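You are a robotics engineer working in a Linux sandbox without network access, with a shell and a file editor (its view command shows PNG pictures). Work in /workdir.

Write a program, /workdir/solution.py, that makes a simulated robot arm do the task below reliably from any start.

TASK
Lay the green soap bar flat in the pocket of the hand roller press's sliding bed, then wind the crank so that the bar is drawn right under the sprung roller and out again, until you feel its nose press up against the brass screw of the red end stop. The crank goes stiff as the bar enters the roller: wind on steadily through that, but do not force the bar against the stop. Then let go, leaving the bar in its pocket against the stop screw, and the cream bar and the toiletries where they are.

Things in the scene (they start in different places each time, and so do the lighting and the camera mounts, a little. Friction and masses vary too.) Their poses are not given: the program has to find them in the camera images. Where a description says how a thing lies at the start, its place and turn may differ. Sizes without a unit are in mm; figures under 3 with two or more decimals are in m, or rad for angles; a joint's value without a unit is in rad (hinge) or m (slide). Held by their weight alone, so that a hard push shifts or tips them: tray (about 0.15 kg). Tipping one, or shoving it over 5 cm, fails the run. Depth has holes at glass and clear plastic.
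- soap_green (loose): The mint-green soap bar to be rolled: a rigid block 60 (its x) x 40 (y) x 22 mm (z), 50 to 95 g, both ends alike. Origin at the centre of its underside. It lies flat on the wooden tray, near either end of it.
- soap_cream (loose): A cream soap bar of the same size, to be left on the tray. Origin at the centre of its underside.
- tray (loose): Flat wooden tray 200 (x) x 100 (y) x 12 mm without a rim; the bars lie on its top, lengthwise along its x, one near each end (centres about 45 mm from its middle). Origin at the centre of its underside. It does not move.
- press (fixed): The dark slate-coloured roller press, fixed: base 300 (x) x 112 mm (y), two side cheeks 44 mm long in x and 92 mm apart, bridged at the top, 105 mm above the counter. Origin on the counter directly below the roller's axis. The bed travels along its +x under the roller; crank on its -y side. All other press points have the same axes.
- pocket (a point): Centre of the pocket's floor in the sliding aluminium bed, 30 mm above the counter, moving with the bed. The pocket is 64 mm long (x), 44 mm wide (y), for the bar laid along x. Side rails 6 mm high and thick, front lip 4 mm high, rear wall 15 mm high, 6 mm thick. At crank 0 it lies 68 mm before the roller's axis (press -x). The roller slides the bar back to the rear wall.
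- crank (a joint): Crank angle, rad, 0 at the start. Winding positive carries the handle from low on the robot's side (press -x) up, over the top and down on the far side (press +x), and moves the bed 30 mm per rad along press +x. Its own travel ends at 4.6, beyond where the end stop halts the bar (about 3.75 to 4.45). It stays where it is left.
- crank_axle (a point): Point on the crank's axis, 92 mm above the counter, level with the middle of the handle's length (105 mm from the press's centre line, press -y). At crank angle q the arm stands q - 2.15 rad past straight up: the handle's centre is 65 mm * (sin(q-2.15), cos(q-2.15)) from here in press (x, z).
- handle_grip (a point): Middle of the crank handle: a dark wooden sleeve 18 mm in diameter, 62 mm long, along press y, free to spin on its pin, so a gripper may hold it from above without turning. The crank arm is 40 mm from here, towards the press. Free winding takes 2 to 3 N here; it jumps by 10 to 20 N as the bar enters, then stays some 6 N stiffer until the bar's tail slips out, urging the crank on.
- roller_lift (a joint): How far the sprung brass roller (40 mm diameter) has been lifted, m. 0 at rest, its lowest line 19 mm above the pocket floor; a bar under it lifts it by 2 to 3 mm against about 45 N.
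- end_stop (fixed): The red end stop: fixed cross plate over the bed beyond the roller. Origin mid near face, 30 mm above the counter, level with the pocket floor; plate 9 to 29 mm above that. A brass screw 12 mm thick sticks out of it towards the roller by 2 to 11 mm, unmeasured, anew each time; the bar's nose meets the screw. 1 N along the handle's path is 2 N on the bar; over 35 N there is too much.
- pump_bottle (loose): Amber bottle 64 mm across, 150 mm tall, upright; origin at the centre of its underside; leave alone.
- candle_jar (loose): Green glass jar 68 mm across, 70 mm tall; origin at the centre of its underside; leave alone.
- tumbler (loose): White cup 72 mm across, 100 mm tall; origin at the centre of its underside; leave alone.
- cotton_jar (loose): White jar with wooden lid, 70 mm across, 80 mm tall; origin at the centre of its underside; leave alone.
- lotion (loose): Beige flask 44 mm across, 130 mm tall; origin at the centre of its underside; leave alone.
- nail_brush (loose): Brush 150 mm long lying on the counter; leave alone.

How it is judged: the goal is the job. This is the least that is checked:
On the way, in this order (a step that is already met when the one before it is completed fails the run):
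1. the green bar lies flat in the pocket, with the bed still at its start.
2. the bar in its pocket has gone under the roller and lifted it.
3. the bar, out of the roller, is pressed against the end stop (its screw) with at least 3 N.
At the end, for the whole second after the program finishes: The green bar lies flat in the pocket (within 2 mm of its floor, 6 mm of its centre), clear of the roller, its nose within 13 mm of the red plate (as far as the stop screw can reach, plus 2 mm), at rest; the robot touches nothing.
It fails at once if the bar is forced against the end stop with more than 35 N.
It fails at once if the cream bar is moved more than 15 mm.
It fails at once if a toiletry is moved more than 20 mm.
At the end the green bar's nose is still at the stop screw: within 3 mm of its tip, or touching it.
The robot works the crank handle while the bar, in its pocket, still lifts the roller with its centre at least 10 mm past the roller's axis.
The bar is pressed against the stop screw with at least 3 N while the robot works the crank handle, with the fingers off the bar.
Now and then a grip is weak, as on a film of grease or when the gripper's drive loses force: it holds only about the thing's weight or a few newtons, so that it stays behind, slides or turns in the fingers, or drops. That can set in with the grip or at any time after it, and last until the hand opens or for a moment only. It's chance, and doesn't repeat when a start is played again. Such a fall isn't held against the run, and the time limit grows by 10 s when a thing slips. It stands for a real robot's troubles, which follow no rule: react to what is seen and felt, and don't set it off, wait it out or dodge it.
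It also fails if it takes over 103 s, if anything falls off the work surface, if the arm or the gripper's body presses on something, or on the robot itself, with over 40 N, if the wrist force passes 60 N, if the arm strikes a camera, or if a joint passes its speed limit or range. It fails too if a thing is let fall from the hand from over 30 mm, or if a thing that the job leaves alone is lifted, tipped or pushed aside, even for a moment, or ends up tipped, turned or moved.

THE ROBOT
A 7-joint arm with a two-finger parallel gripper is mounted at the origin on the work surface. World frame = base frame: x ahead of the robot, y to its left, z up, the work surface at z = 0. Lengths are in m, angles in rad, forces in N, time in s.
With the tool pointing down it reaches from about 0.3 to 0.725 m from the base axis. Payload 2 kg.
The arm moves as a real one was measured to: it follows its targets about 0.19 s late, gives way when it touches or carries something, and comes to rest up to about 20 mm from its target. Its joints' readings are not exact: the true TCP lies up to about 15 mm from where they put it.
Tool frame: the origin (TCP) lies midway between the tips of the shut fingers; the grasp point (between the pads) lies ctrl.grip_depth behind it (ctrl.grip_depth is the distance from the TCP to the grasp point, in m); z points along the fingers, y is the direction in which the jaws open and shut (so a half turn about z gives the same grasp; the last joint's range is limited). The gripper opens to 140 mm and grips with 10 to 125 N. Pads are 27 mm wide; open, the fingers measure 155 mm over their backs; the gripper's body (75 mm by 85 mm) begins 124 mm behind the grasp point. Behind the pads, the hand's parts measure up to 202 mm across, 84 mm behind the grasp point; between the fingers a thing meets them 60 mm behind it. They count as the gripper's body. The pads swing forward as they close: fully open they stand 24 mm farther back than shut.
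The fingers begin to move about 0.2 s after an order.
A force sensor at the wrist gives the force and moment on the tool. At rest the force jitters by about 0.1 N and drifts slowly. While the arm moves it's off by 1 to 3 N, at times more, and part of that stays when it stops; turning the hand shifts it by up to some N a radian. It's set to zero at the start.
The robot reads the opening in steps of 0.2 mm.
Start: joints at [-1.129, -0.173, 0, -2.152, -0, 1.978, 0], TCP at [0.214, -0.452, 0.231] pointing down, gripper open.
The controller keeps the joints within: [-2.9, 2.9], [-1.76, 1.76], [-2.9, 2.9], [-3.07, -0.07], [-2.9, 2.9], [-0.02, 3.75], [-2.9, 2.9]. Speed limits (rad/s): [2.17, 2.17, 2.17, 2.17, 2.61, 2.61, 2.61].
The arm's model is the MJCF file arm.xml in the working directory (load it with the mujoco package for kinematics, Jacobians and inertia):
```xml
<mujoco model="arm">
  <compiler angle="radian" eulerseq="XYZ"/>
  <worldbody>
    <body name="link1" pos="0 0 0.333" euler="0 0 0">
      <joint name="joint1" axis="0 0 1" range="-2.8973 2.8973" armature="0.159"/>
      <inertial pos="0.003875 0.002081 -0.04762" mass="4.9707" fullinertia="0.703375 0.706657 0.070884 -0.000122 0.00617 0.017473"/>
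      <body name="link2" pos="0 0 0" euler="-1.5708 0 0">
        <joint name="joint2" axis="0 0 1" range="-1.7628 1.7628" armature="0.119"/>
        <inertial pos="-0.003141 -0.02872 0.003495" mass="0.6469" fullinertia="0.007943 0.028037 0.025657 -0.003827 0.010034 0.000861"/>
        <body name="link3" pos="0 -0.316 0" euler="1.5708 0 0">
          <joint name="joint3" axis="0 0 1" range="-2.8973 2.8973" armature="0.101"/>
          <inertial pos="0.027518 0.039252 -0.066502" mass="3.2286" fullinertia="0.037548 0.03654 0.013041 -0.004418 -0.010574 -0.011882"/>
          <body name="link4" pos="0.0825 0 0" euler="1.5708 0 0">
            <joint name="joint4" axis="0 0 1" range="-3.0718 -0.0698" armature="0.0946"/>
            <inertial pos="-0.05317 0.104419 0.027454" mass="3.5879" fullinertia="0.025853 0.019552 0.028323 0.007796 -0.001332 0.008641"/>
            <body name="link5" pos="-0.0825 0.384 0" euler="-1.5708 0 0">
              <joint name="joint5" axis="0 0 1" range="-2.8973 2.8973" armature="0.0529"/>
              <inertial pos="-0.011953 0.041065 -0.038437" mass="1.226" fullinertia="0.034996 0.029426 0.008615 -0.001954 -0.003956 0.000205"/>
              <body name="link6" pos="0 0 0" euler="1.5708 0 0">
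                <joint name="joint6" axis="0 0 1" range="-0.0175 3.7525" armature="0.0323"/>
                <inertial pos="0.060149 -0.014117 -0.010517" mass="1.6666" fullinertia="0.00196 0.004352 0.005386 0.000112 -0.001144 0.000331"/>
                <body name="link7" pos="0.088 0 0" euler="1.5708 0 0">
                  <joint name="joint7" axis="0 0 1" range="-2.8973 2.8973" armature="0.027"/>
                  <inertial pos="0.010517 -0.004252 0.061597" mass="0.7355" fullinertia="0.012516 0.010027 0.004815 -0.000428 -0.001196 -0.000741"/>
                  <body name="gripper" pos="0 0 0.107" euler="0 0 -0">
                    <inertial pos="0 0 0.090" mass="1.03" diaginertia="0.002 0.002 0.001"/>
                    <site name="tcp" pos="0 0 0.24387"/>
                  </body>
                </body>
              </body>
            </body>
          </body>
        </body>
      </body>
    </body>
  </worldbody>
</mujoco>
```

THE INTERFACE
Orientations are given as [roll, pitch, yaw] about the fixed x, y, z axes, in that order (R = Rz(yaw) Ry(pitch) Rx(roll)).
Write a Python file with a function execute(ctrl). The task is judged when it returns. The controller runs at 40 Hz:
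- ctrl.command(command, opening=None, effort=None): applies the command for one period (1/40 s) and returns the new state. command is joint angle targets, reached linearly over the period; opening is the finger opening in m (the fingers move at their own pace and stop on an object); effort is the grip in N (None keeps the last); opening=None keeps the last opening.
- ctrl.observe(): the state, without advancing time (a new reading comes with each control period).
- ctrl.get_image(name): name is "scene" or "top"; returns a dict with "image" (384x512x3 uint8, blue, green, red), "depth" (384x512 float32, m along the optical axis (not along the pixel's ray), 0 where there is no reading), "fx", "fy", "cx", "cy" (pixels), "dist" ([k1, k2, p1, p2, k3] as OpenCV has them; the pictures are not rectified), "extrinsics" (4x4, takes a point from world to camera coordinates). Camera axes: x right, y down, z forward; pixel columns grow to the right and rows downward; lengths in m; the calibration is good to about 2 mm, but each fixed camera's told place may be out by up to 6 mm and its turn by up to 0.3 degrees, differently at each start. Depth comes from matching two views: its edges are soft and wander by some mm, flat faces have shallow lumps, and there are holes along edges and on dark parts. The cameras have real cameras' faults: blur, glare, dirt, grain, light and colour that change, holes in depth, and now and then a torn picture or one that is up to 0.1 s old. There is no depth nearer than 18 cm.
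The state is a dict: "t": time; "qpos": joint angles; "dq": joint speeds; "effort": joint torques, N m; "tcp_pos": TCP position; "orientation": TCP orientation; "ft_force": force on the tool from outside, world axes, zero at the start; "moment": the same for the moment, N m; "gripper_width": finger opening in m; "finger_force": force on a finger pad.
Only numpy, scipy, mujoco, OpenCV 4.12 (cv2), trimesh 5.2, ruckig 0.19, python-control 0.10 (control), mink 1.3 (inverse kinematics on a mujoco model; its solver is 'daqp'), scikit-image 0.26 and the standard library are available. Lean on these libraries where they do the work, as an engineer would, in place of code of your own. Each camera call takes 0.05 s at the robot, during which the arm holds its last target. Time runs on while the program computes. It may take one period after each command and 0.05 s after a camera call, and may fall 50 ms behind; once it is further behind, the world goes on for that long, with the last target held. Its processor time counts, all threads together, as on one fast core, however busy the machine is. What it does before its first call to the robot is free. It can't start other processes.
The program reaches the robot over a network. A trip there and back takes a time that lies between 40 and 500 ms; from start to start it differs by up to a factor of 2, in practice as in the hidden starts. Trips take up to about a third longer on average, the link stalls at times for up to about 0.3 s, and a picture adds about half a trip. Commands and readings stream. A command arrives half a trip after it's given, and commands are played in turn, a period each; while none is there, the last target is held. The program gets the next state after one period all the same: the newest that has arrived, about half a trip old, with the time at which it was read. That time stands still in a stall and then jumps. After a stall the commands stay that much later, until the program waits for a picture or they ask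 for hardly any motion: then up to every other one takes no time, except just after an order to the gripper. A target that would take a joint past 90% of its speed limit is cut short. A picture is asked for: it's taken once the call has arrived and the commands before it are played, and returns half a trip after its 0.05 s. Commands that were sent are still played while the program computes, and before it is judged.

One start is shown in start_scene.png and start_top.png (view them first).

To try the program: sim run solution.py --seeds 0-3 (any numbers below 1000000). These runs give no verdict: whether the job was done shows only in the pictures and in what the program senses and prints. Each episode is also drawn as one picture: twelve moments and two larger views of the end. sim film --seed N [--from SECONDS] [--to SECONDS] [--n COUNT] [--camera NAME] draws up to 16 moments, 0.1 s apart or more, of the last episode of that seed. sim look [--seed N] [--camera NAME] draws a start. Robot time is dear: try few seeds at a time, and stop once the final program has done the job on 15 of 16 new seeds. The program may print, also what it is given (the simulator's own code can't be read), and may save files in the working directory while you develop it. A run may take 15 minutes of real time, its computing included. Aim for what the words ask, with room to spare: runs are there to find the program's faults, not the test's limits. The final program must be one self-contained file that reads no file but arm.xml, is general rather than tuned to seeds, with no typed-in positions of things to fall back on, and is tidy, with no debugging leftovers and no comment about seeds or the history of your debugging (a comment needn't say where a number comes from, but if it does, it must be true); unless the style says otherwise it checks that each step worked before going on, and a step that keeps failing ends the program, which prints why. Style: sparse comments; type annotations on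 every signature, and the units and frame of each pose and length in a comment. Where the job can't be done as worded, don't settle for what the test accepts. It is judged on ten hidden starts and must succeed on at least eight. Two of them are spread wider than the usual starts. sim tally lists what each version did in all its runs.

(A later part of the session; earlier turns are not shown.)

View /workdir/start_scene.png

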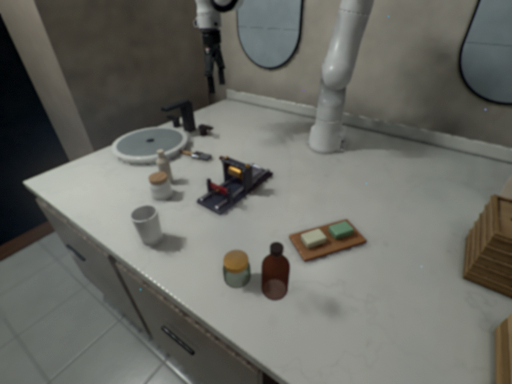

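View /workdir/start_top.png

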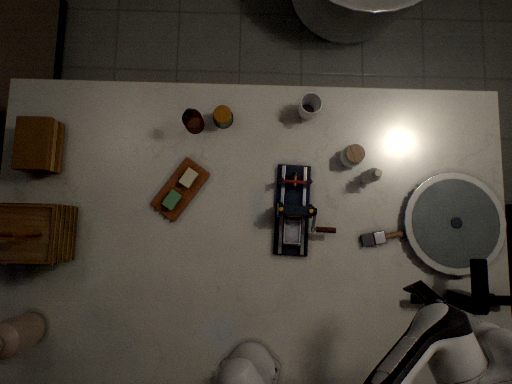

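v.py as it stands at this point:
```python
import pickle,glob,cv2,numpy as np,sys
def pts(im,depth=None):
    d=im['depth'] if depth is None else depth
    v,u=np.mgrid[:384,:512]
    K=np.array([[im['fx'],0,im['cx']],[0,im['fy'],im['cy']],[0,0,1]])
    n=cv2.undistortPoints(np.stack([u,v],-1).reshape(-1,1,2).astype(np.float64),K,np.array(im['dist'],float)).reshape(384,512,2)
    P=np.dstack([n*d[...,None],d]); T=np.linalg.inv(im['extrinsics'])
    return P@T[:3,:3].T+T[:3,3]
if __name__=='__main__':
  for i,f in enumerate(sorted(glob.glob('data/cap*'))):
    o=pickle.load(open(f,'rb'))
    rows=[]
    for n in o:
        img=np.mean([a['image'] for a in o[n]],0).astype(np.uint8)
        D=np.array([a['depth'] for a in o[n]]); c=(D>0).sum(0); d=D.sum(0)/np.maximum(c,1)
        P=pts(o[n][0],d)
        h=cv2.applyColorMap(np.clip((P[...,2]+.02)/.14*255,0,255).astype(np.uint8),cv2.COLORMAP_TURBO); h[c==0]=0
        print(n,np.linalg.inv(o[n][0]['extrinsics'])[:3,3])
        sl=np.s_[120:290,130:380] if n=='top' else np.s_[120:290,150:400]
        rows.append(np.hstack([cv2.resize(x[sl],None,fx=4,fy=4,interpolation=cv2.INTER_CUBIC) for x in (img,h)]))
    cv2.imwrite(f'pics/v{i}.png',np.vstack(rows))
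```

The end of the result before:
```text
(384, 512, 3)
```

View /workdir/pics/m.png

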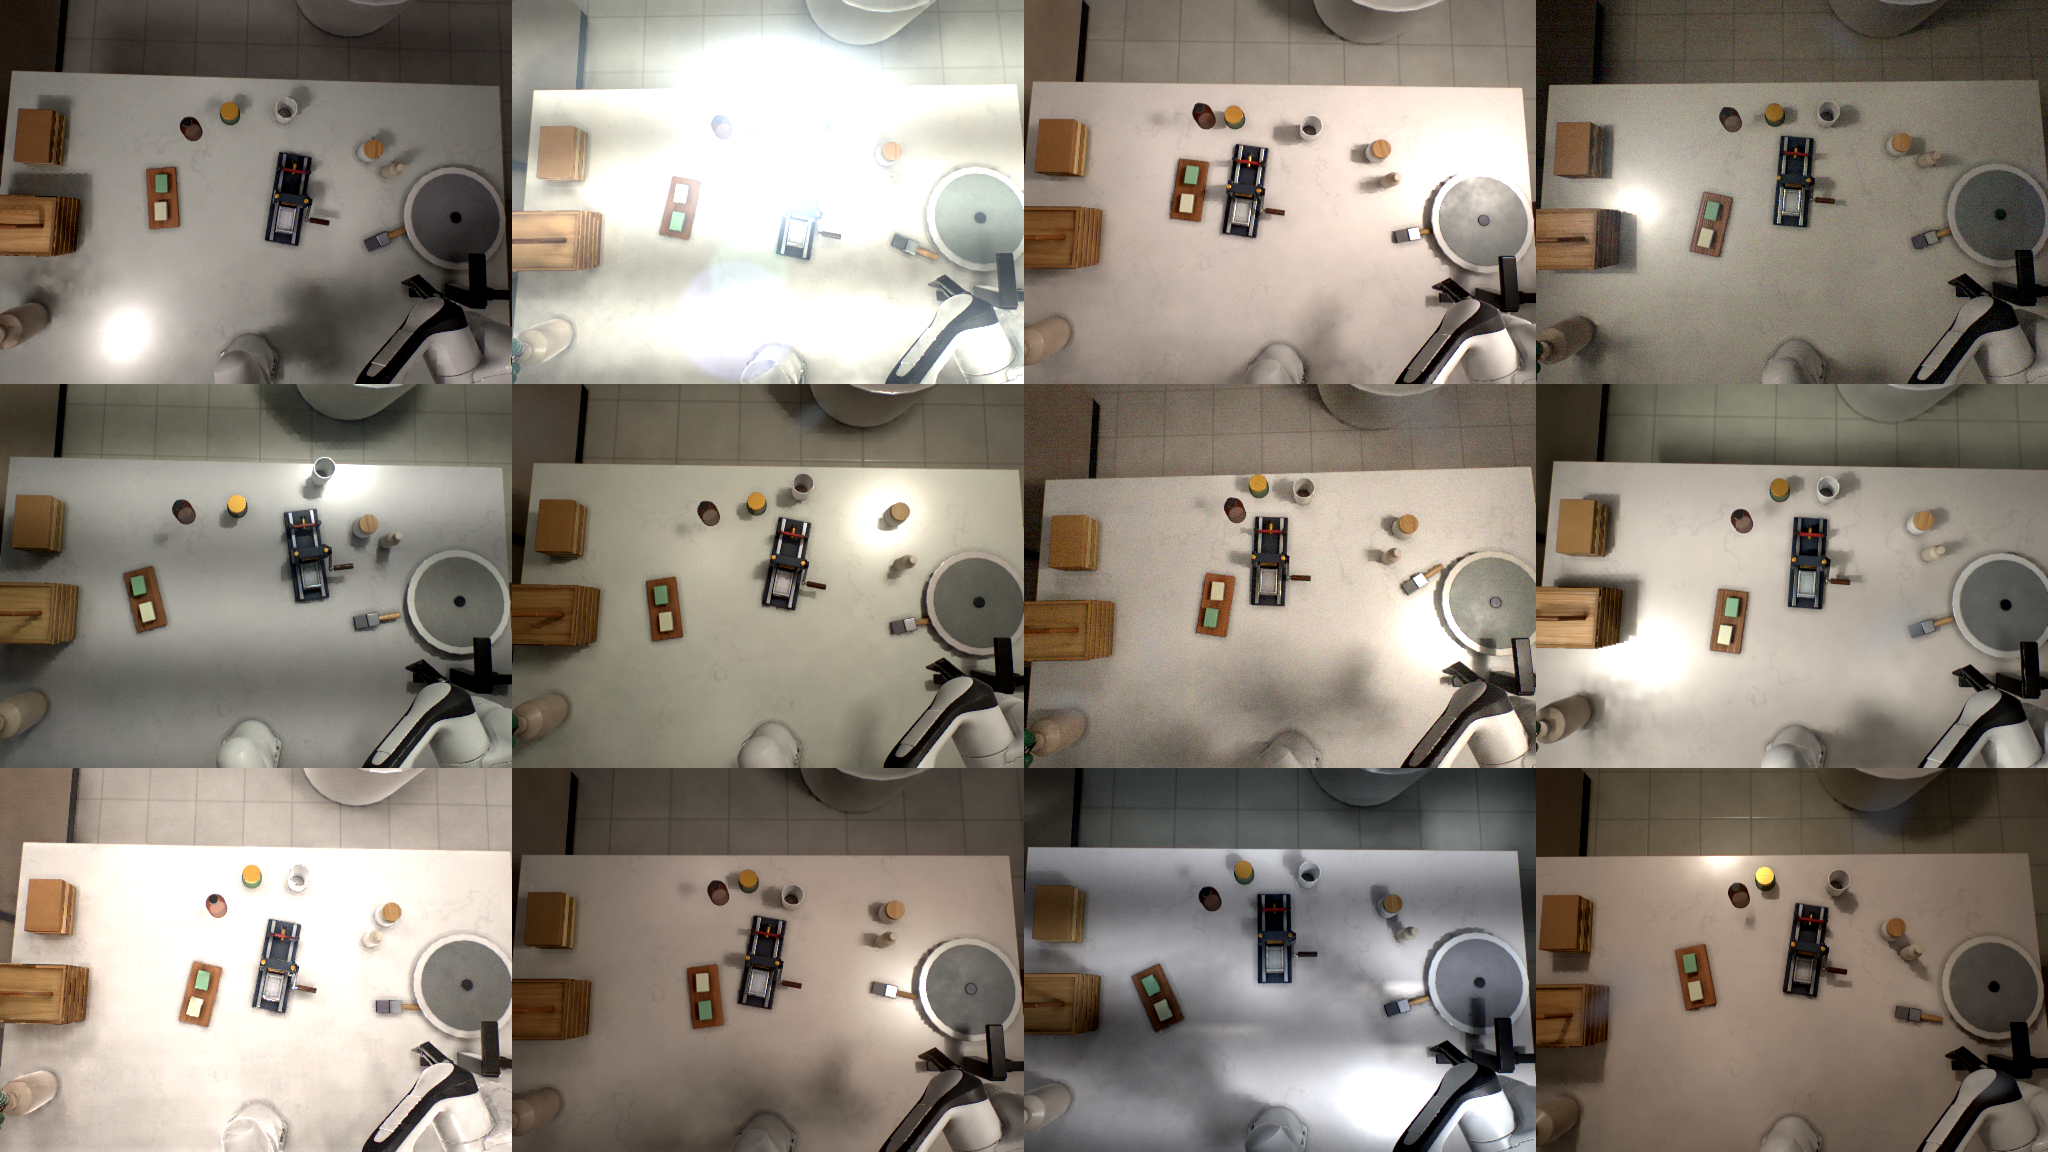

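```bash
cd /workdir; cat > exp1.py <<'E'
import pickle, time
import numpy as np, mujoco
from scipy.spatial.transform import Rotation as Rot
m=mujoco.MjModel.from_xml_path('arm.xml'); d=mujoco.MjData(m)
def fk(q):
    d.qpos[:]=q; mujoco.mj_kinematics(m,d); mujoco.mj_comPos(m,d)
    return d.site_xpos[0].copy(), d.site_xmat[0].reshape(3,3).copy()
def ik(q,p,R):
    q=q.copy()
    for i in range(30):
        a,b=fk(q); e=np.r_[p-a,Rot.from_matrix(R@b.T).as_rotvec()]
        if np.abs(e).max()<1e-5:break
        J=np.zeros((6,7)); mujoco.mj_jacSite(m,d,J[:3],J[3:],0)
        Ji=np.linalg.pinv(J); n=np.zeros(7); n[2]=-q[2]*.3
        q+=Ji@e*.8+(np.eye(7)-Ji@J)@n
    return q
def ori(yaw,tilt): return Rot.from_euler('ZYX',[yaw,-tilt,np.pi]).as_matrix()
def execute(ctrl):
    out={'top':[],'scene':[],'log':[],'shots':[]}
    for i in range(4):
        out['top'].append(ctrl.get_image('top'))
    for i in range(2):
        out['scene'].append(ctrl.get_image('scene'))
    q=ctrl.observe()['qpos'].copy()
    def cmd(qq,**k):
        s=ctrl.command(qq,**k); out['log'].append((qq.copy(),s))
    def go(q1,T,**k):
        nonlocal q
        for u in np.linspace(0,1,int(T*40)):
            cmd(q+(q1-q)*(u**3*(10-15*u+6*u*u)),**k)
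        q=q1
    def hold(T):
        for i in range(int(T*40)):cmd(q)
    def shot():
        out['shots'].append((ctrl.observe(),ctrl.get_image('top'),ctrl.get_image('scene')))
    go(ik(q,np.array([.42,0,.2]),ori(0,0)),2.5,opening=.04); hold(1.5); shot()
    go(ik(q,np.array([.42,0,.16]),ori(0,.55)),1.5); hold(1.5); shot()
    p=np.array([.42,0,.16])
    for dp in ([.01,0,0],[-.01,0,0],[0,.01,0],[0,-.01,0],[0,0,.01],[0,0,-.01]):
        p=p+dp
        q1=ik(q,p,ori(0,.55))
        q0=q
        for u in np.linspace(0,1,40): q=q0+(q1-q0)*u; cmd(q)
        hold(.7)
    pickle.dump(out,open(f'data/cap_{time.time():.3f}.pkl','wb'))
E
sim run exp1.py --seeds 11; sim run exp1.py --seeds 13; python v.py; python -c "import matplotlib; print(matplotlib.__version__)"
```

```text
seed 11: ran (21.72 s)
  peaks (forces smoothed over 0.04 s; joint_speed as a share of its limit): {'wrist_N': 2.04, 'joint_speed': 0.39}
seed 11 drawn, picture: /workdir/pics/film_3_11.png
1 run
seed 13: ran (21.52 s)
  peaks (forces smoothed over 0.04 s; joint_speed as a share of its limit): {'wrist_N': 2.02, 'joint_speed': 0.37}
seed 13 drawn, picture: /workdir/pics/film_4_13.png
1 run
top [0.42143107 0.00998867 1.2831076 ]
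scene [1.10526594 0.39919295 0.57451581]
top [0.40392505 0.02056122 1.304167  ]
scene [1.10805936 0.37777918 0.53614124]
top [0.41088666 0.01241854 1.31472157]
scene [1.10000248 0.41561187 0.55954952]
3.11.2
Traceback (most recent call last):
  File "/workdir/v.py", line 14, in <module>
    img=np.mean([a['image'] for a in o[n]],0).astype(np.uint8)
                 ~^^^^^^^^^
TypeError: tuple indices must be integers or slices, not str
```

```bash
cd /workdir; sed -i "s/for n in o:/for n in ('top','scene'):/" v.py; python v.py >/dev/null; cat > p1.py <<'E'
import pickle,glob,numpy as np,cv2
import matplotlib; matplotlib.use('Agg'); import matplotlib.pyplot as plt
from exp1 import fk
F=sorted(glob.glob('data/cap*'))[2:]
fig,ax=plt.subplots(5,2,figsize=(20,16))
rows=[]
for k,f in enumerate(F):
    o=pickle.load(open(f,'rb'))
    Q=np.array([a for a,s in o['log']]); S=[s for a,s in o['log']]
    q=np.array([s['qpos'] for s in S]); t=np.array([s['t'] for s in S])
    pc=np.array([fk(a)[0] for a in Q]); pm=np.array([s['tcp_pos'] for s in S])
    ax[0,k].plot(Q-q); ax[0,k].set_ylim(-.04,.04); ax[0,k].legend(range(1,8))
    ax[1,k].plot((pc-pc[-1])*1e3,'--');ax[1,k].set_prop_cycle(None);ax[1,k].plot((pm-pc[-1])*1e3);ax[1,k].set_ylim(-25,25)
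    ax[2,k].plot([s['ft_force'] for s in S]); ax[3,k].plot(np.diff(t)); ax[4,k].plot([s['moment'] for s in S])
    for s,a,b in o['shots']:
        print(s['tcp_pos'],s['orientation'],s['gripper_width'])
    rows.append(np.hstack([cv2.resize(x['image'][sl],None,fx=3,fy=3,interpolation=cv2.INTER_CUBIC) for s,a,b in o['shots'] for x,sl in((a,np.s_[140:310,180:340]),(b,np.s_[40:210,190:350]))]))
for a in ax.flat:a.grid()
plt.tight_layout();plt.savefig('pics/p.png',dpi=90);cv2.imwrite('pics/m.png',np.vstack(rows))
E
python p1.py
```

View /workdir/pics/p.png

View /workdir/pics/m.png

View /workdir/pics/v2.png

```text
[ 0.41618768 -0.00468961  0.19350477] [ 3.1266867   0.03063855 -0.00990262] 0.040006
[ 0.44136393 -0.00321882  0.18801499] [ 3.12691675e+00 -5.76347240e-01 -3.09747053e-03] 0.040006
[ 0.41614891 -0.00496379  0.19353449] [ 3.12676027  0.03054682 -0.01127568] 0.040006
[ 0.44136337 -0.00319316  0.1880099 ] [ 3.12716618 -0.57634606 -0.00362252] 0.040006
```

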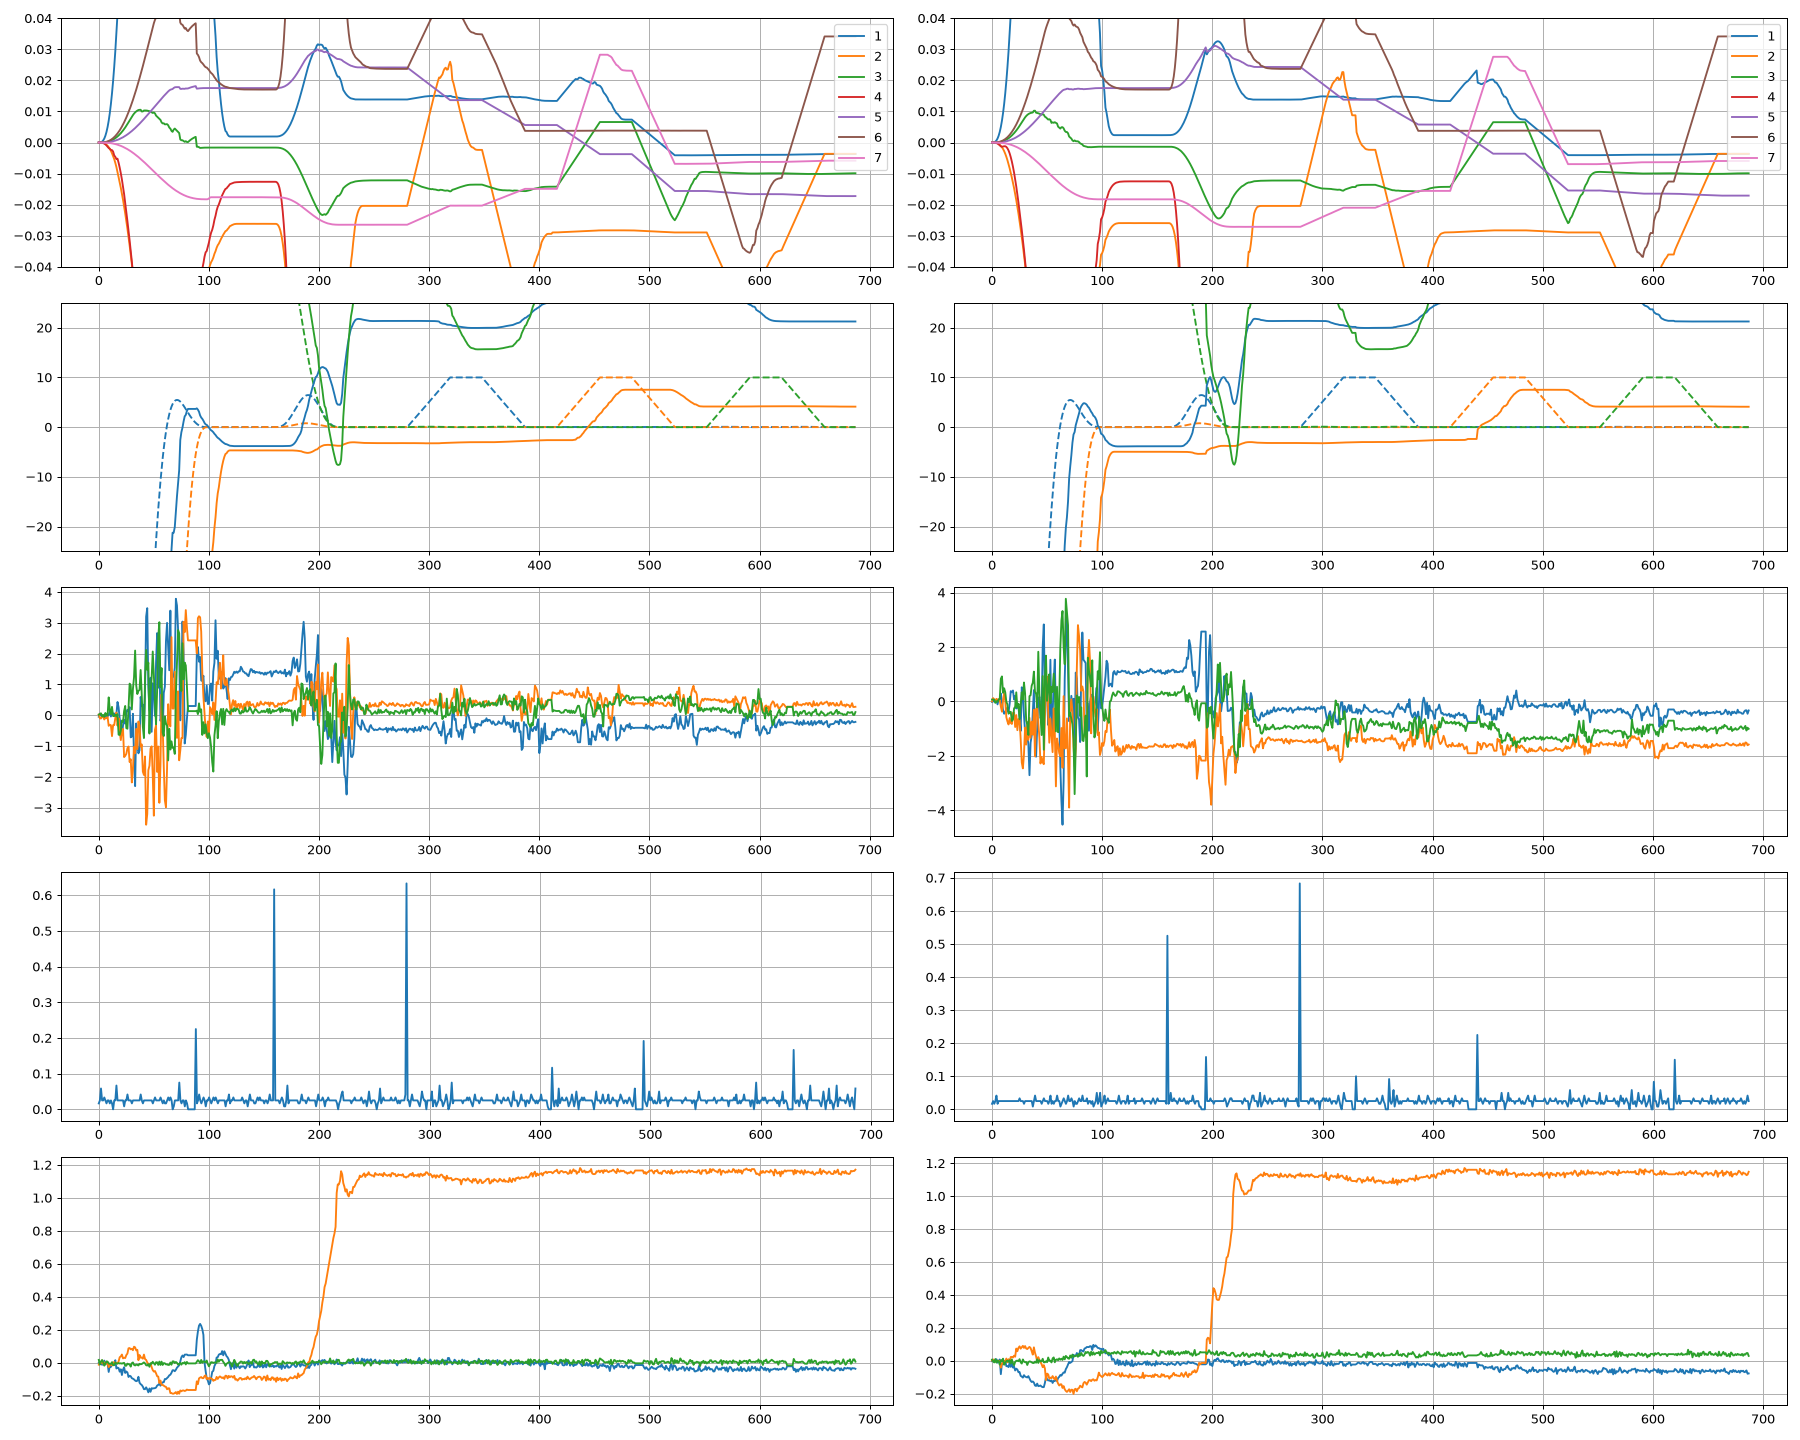

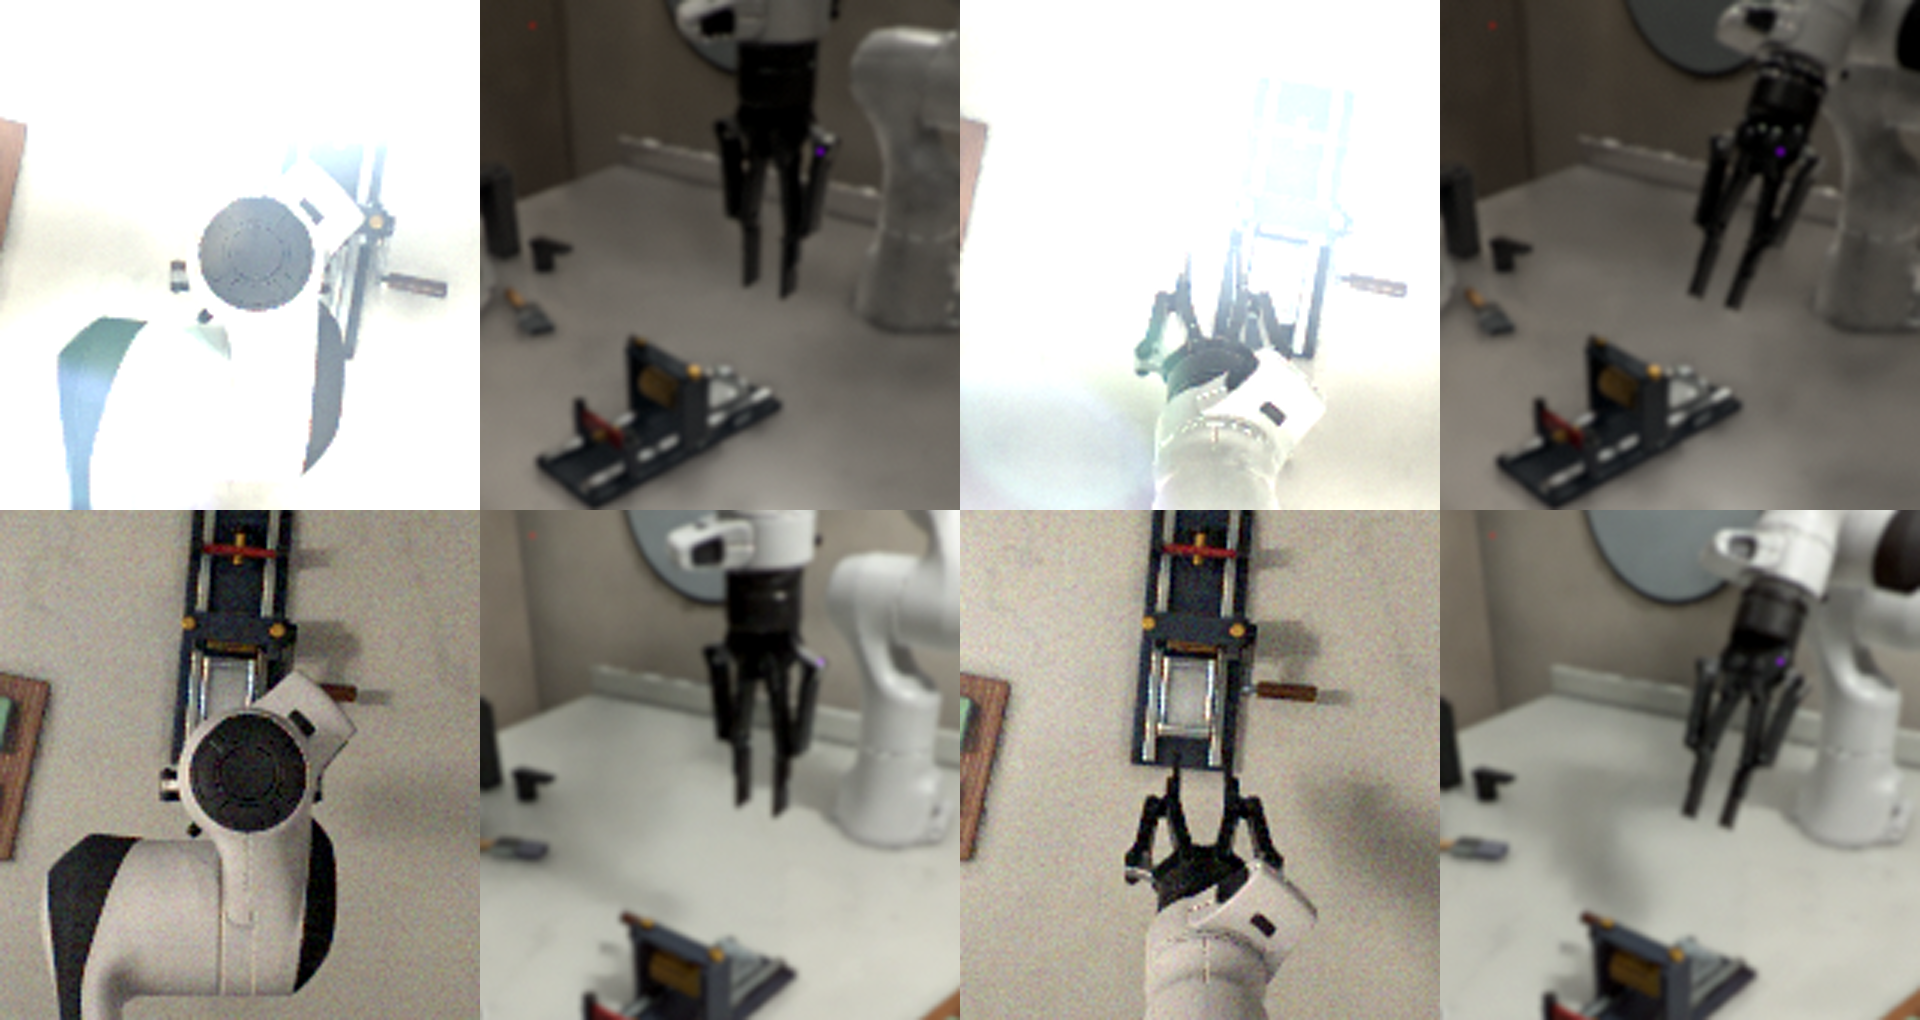

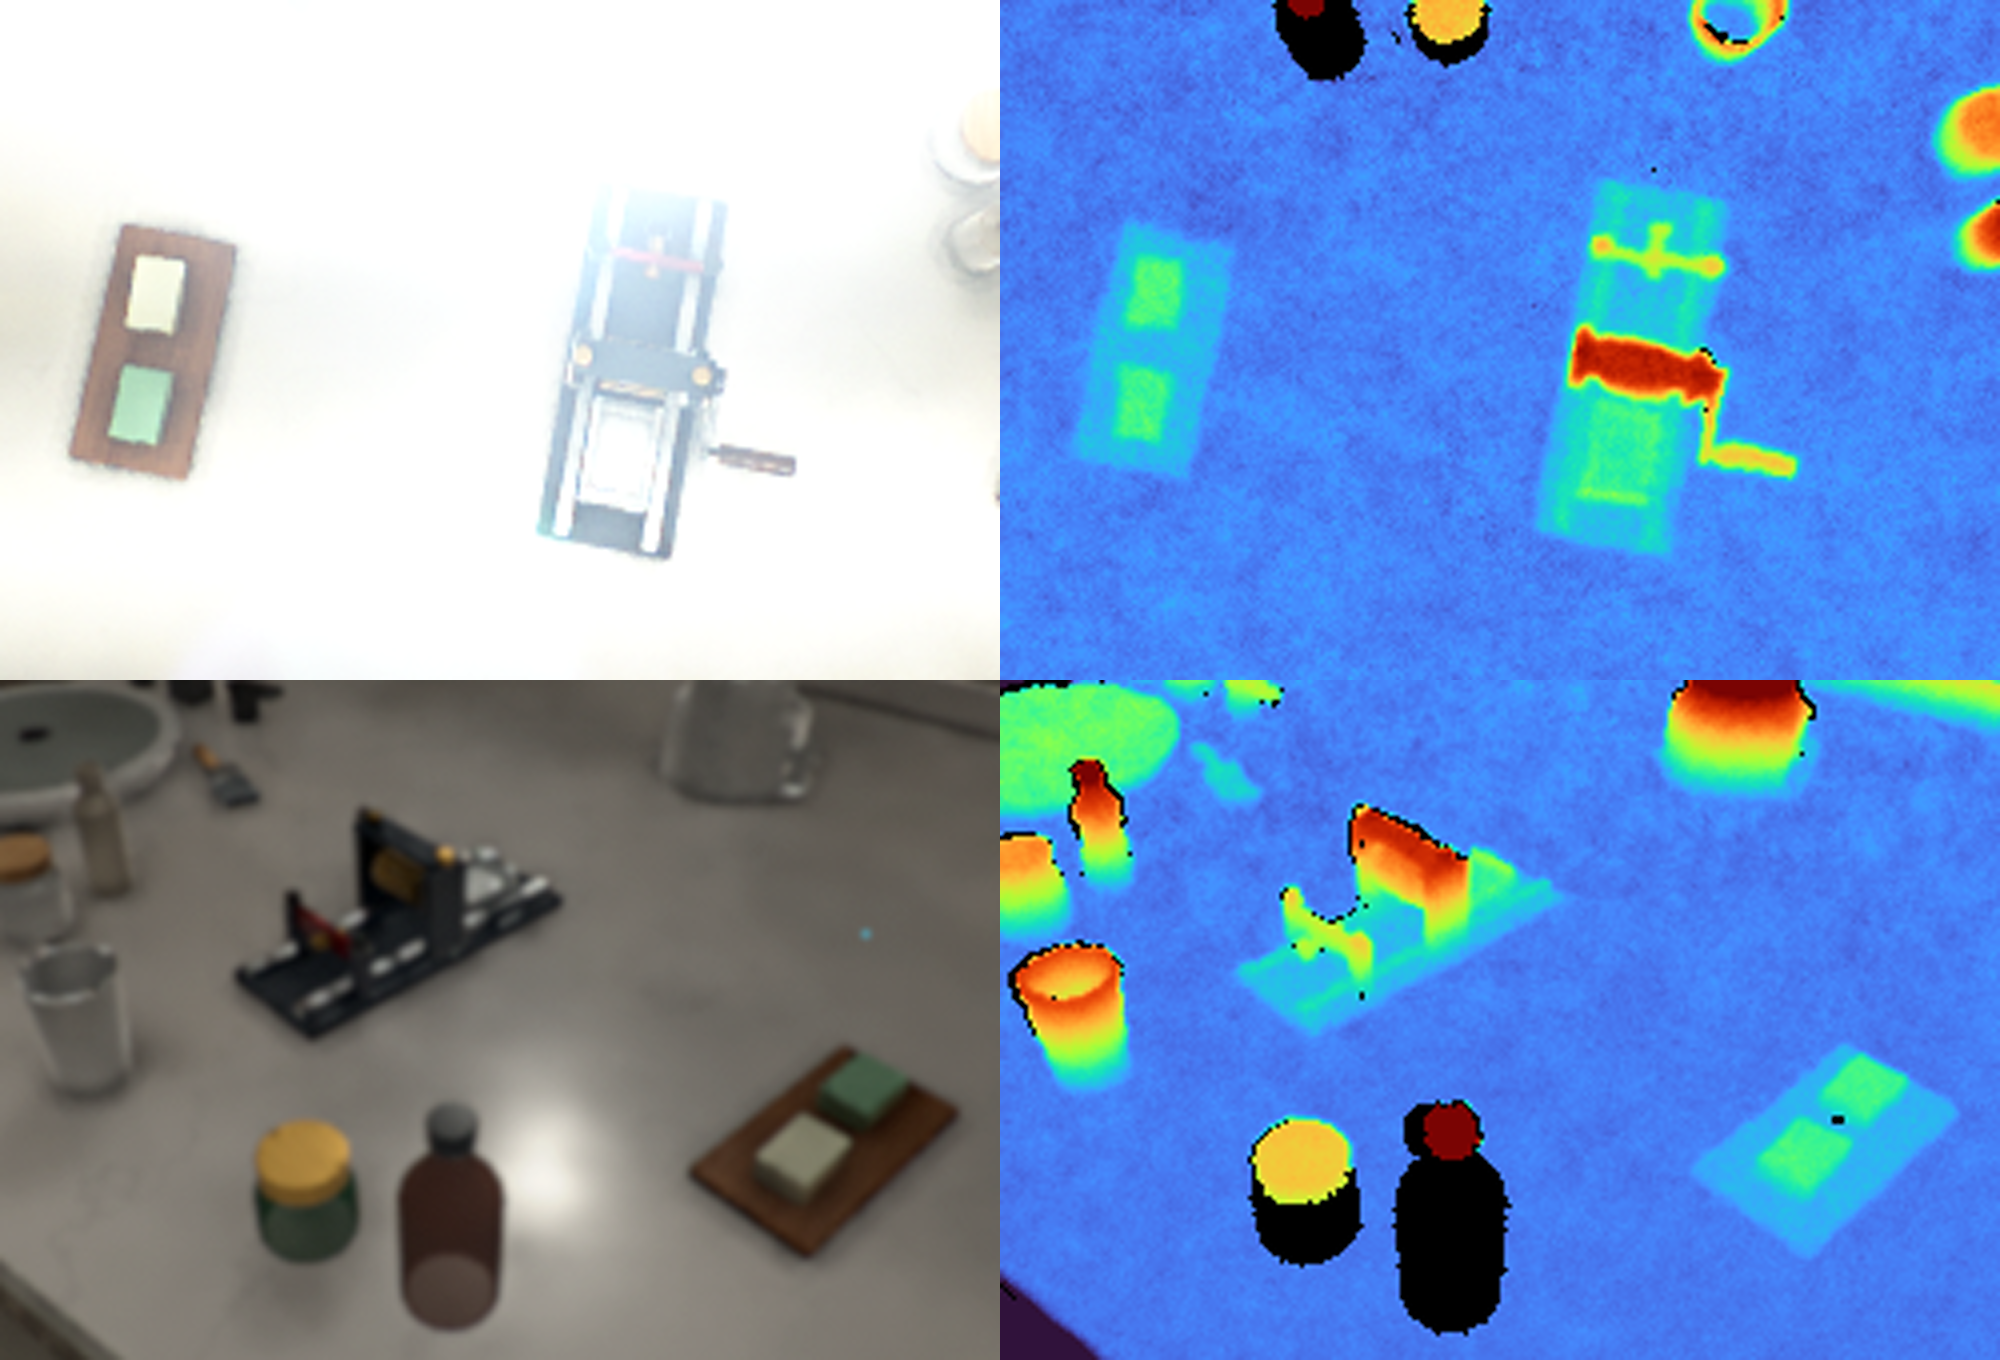

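```bash
cd /workdir; cat > id.py <<'E'
import pickle,glob,numpy as np,mujoco
import matplotlib; matplotlib.use('Agg'); import matplotlib.pyplot as plt
from exp1 import fk,m,d
np.set_printoptions(precision=3,suppress=True,linewidth=160)
f=sorted(glob.glob('data/cap*'))[3]
o=pickle.load(open(f,'rb'))
Q=np.array([a for a,s in o['log']]); S=[s for a,s in o['log']]
q=np.array([s['qpos'] for s in S]); t=np.array([s['t'] for s in S]); E=np.array([s['effort'] for s in S]);dq=np.array([s['dq'] for s in S])
print(Q[150],Q[270],q[270])
G=[];Js=[]
for a in q:
    d.qpos[:]=a;d.qvel[:]=0;mujoco.mj_forward(m,d);G.append(d.qfrc_bias.copy())
G=np.array(G)
fig,ax=plt.subplots(7,3,figsize=(22,16))
Qc=Q.copy();Qc[:,3]=np.maximum(Qc[:,3],-3.07)
for j in range(7):
    ax[j,0].plot(Qc[:,j]);ax[j,0].plot(q[:,j]);ax[j,1].plot((E-G)[:,j]); ax[j,2].plot(Qc[240:,j]);ax[j,2].plot(q[240:,j])
for a in ax.flat:a.grid()
plt.tight_layout();plt.savefig('pics/p.png',dpi=85)
E
python id.py
```

View /workdir/pics/p.png

```text
[-0.055 -0.398  0.051 -2.452  0.022  2.054 -0.018] [-0.011 -0.844  0.025 -3.136  0.044  2.841 -0.027] [-0.025 -0.824  0.037 -3.065  0.019  2.818 -0.   ]
```

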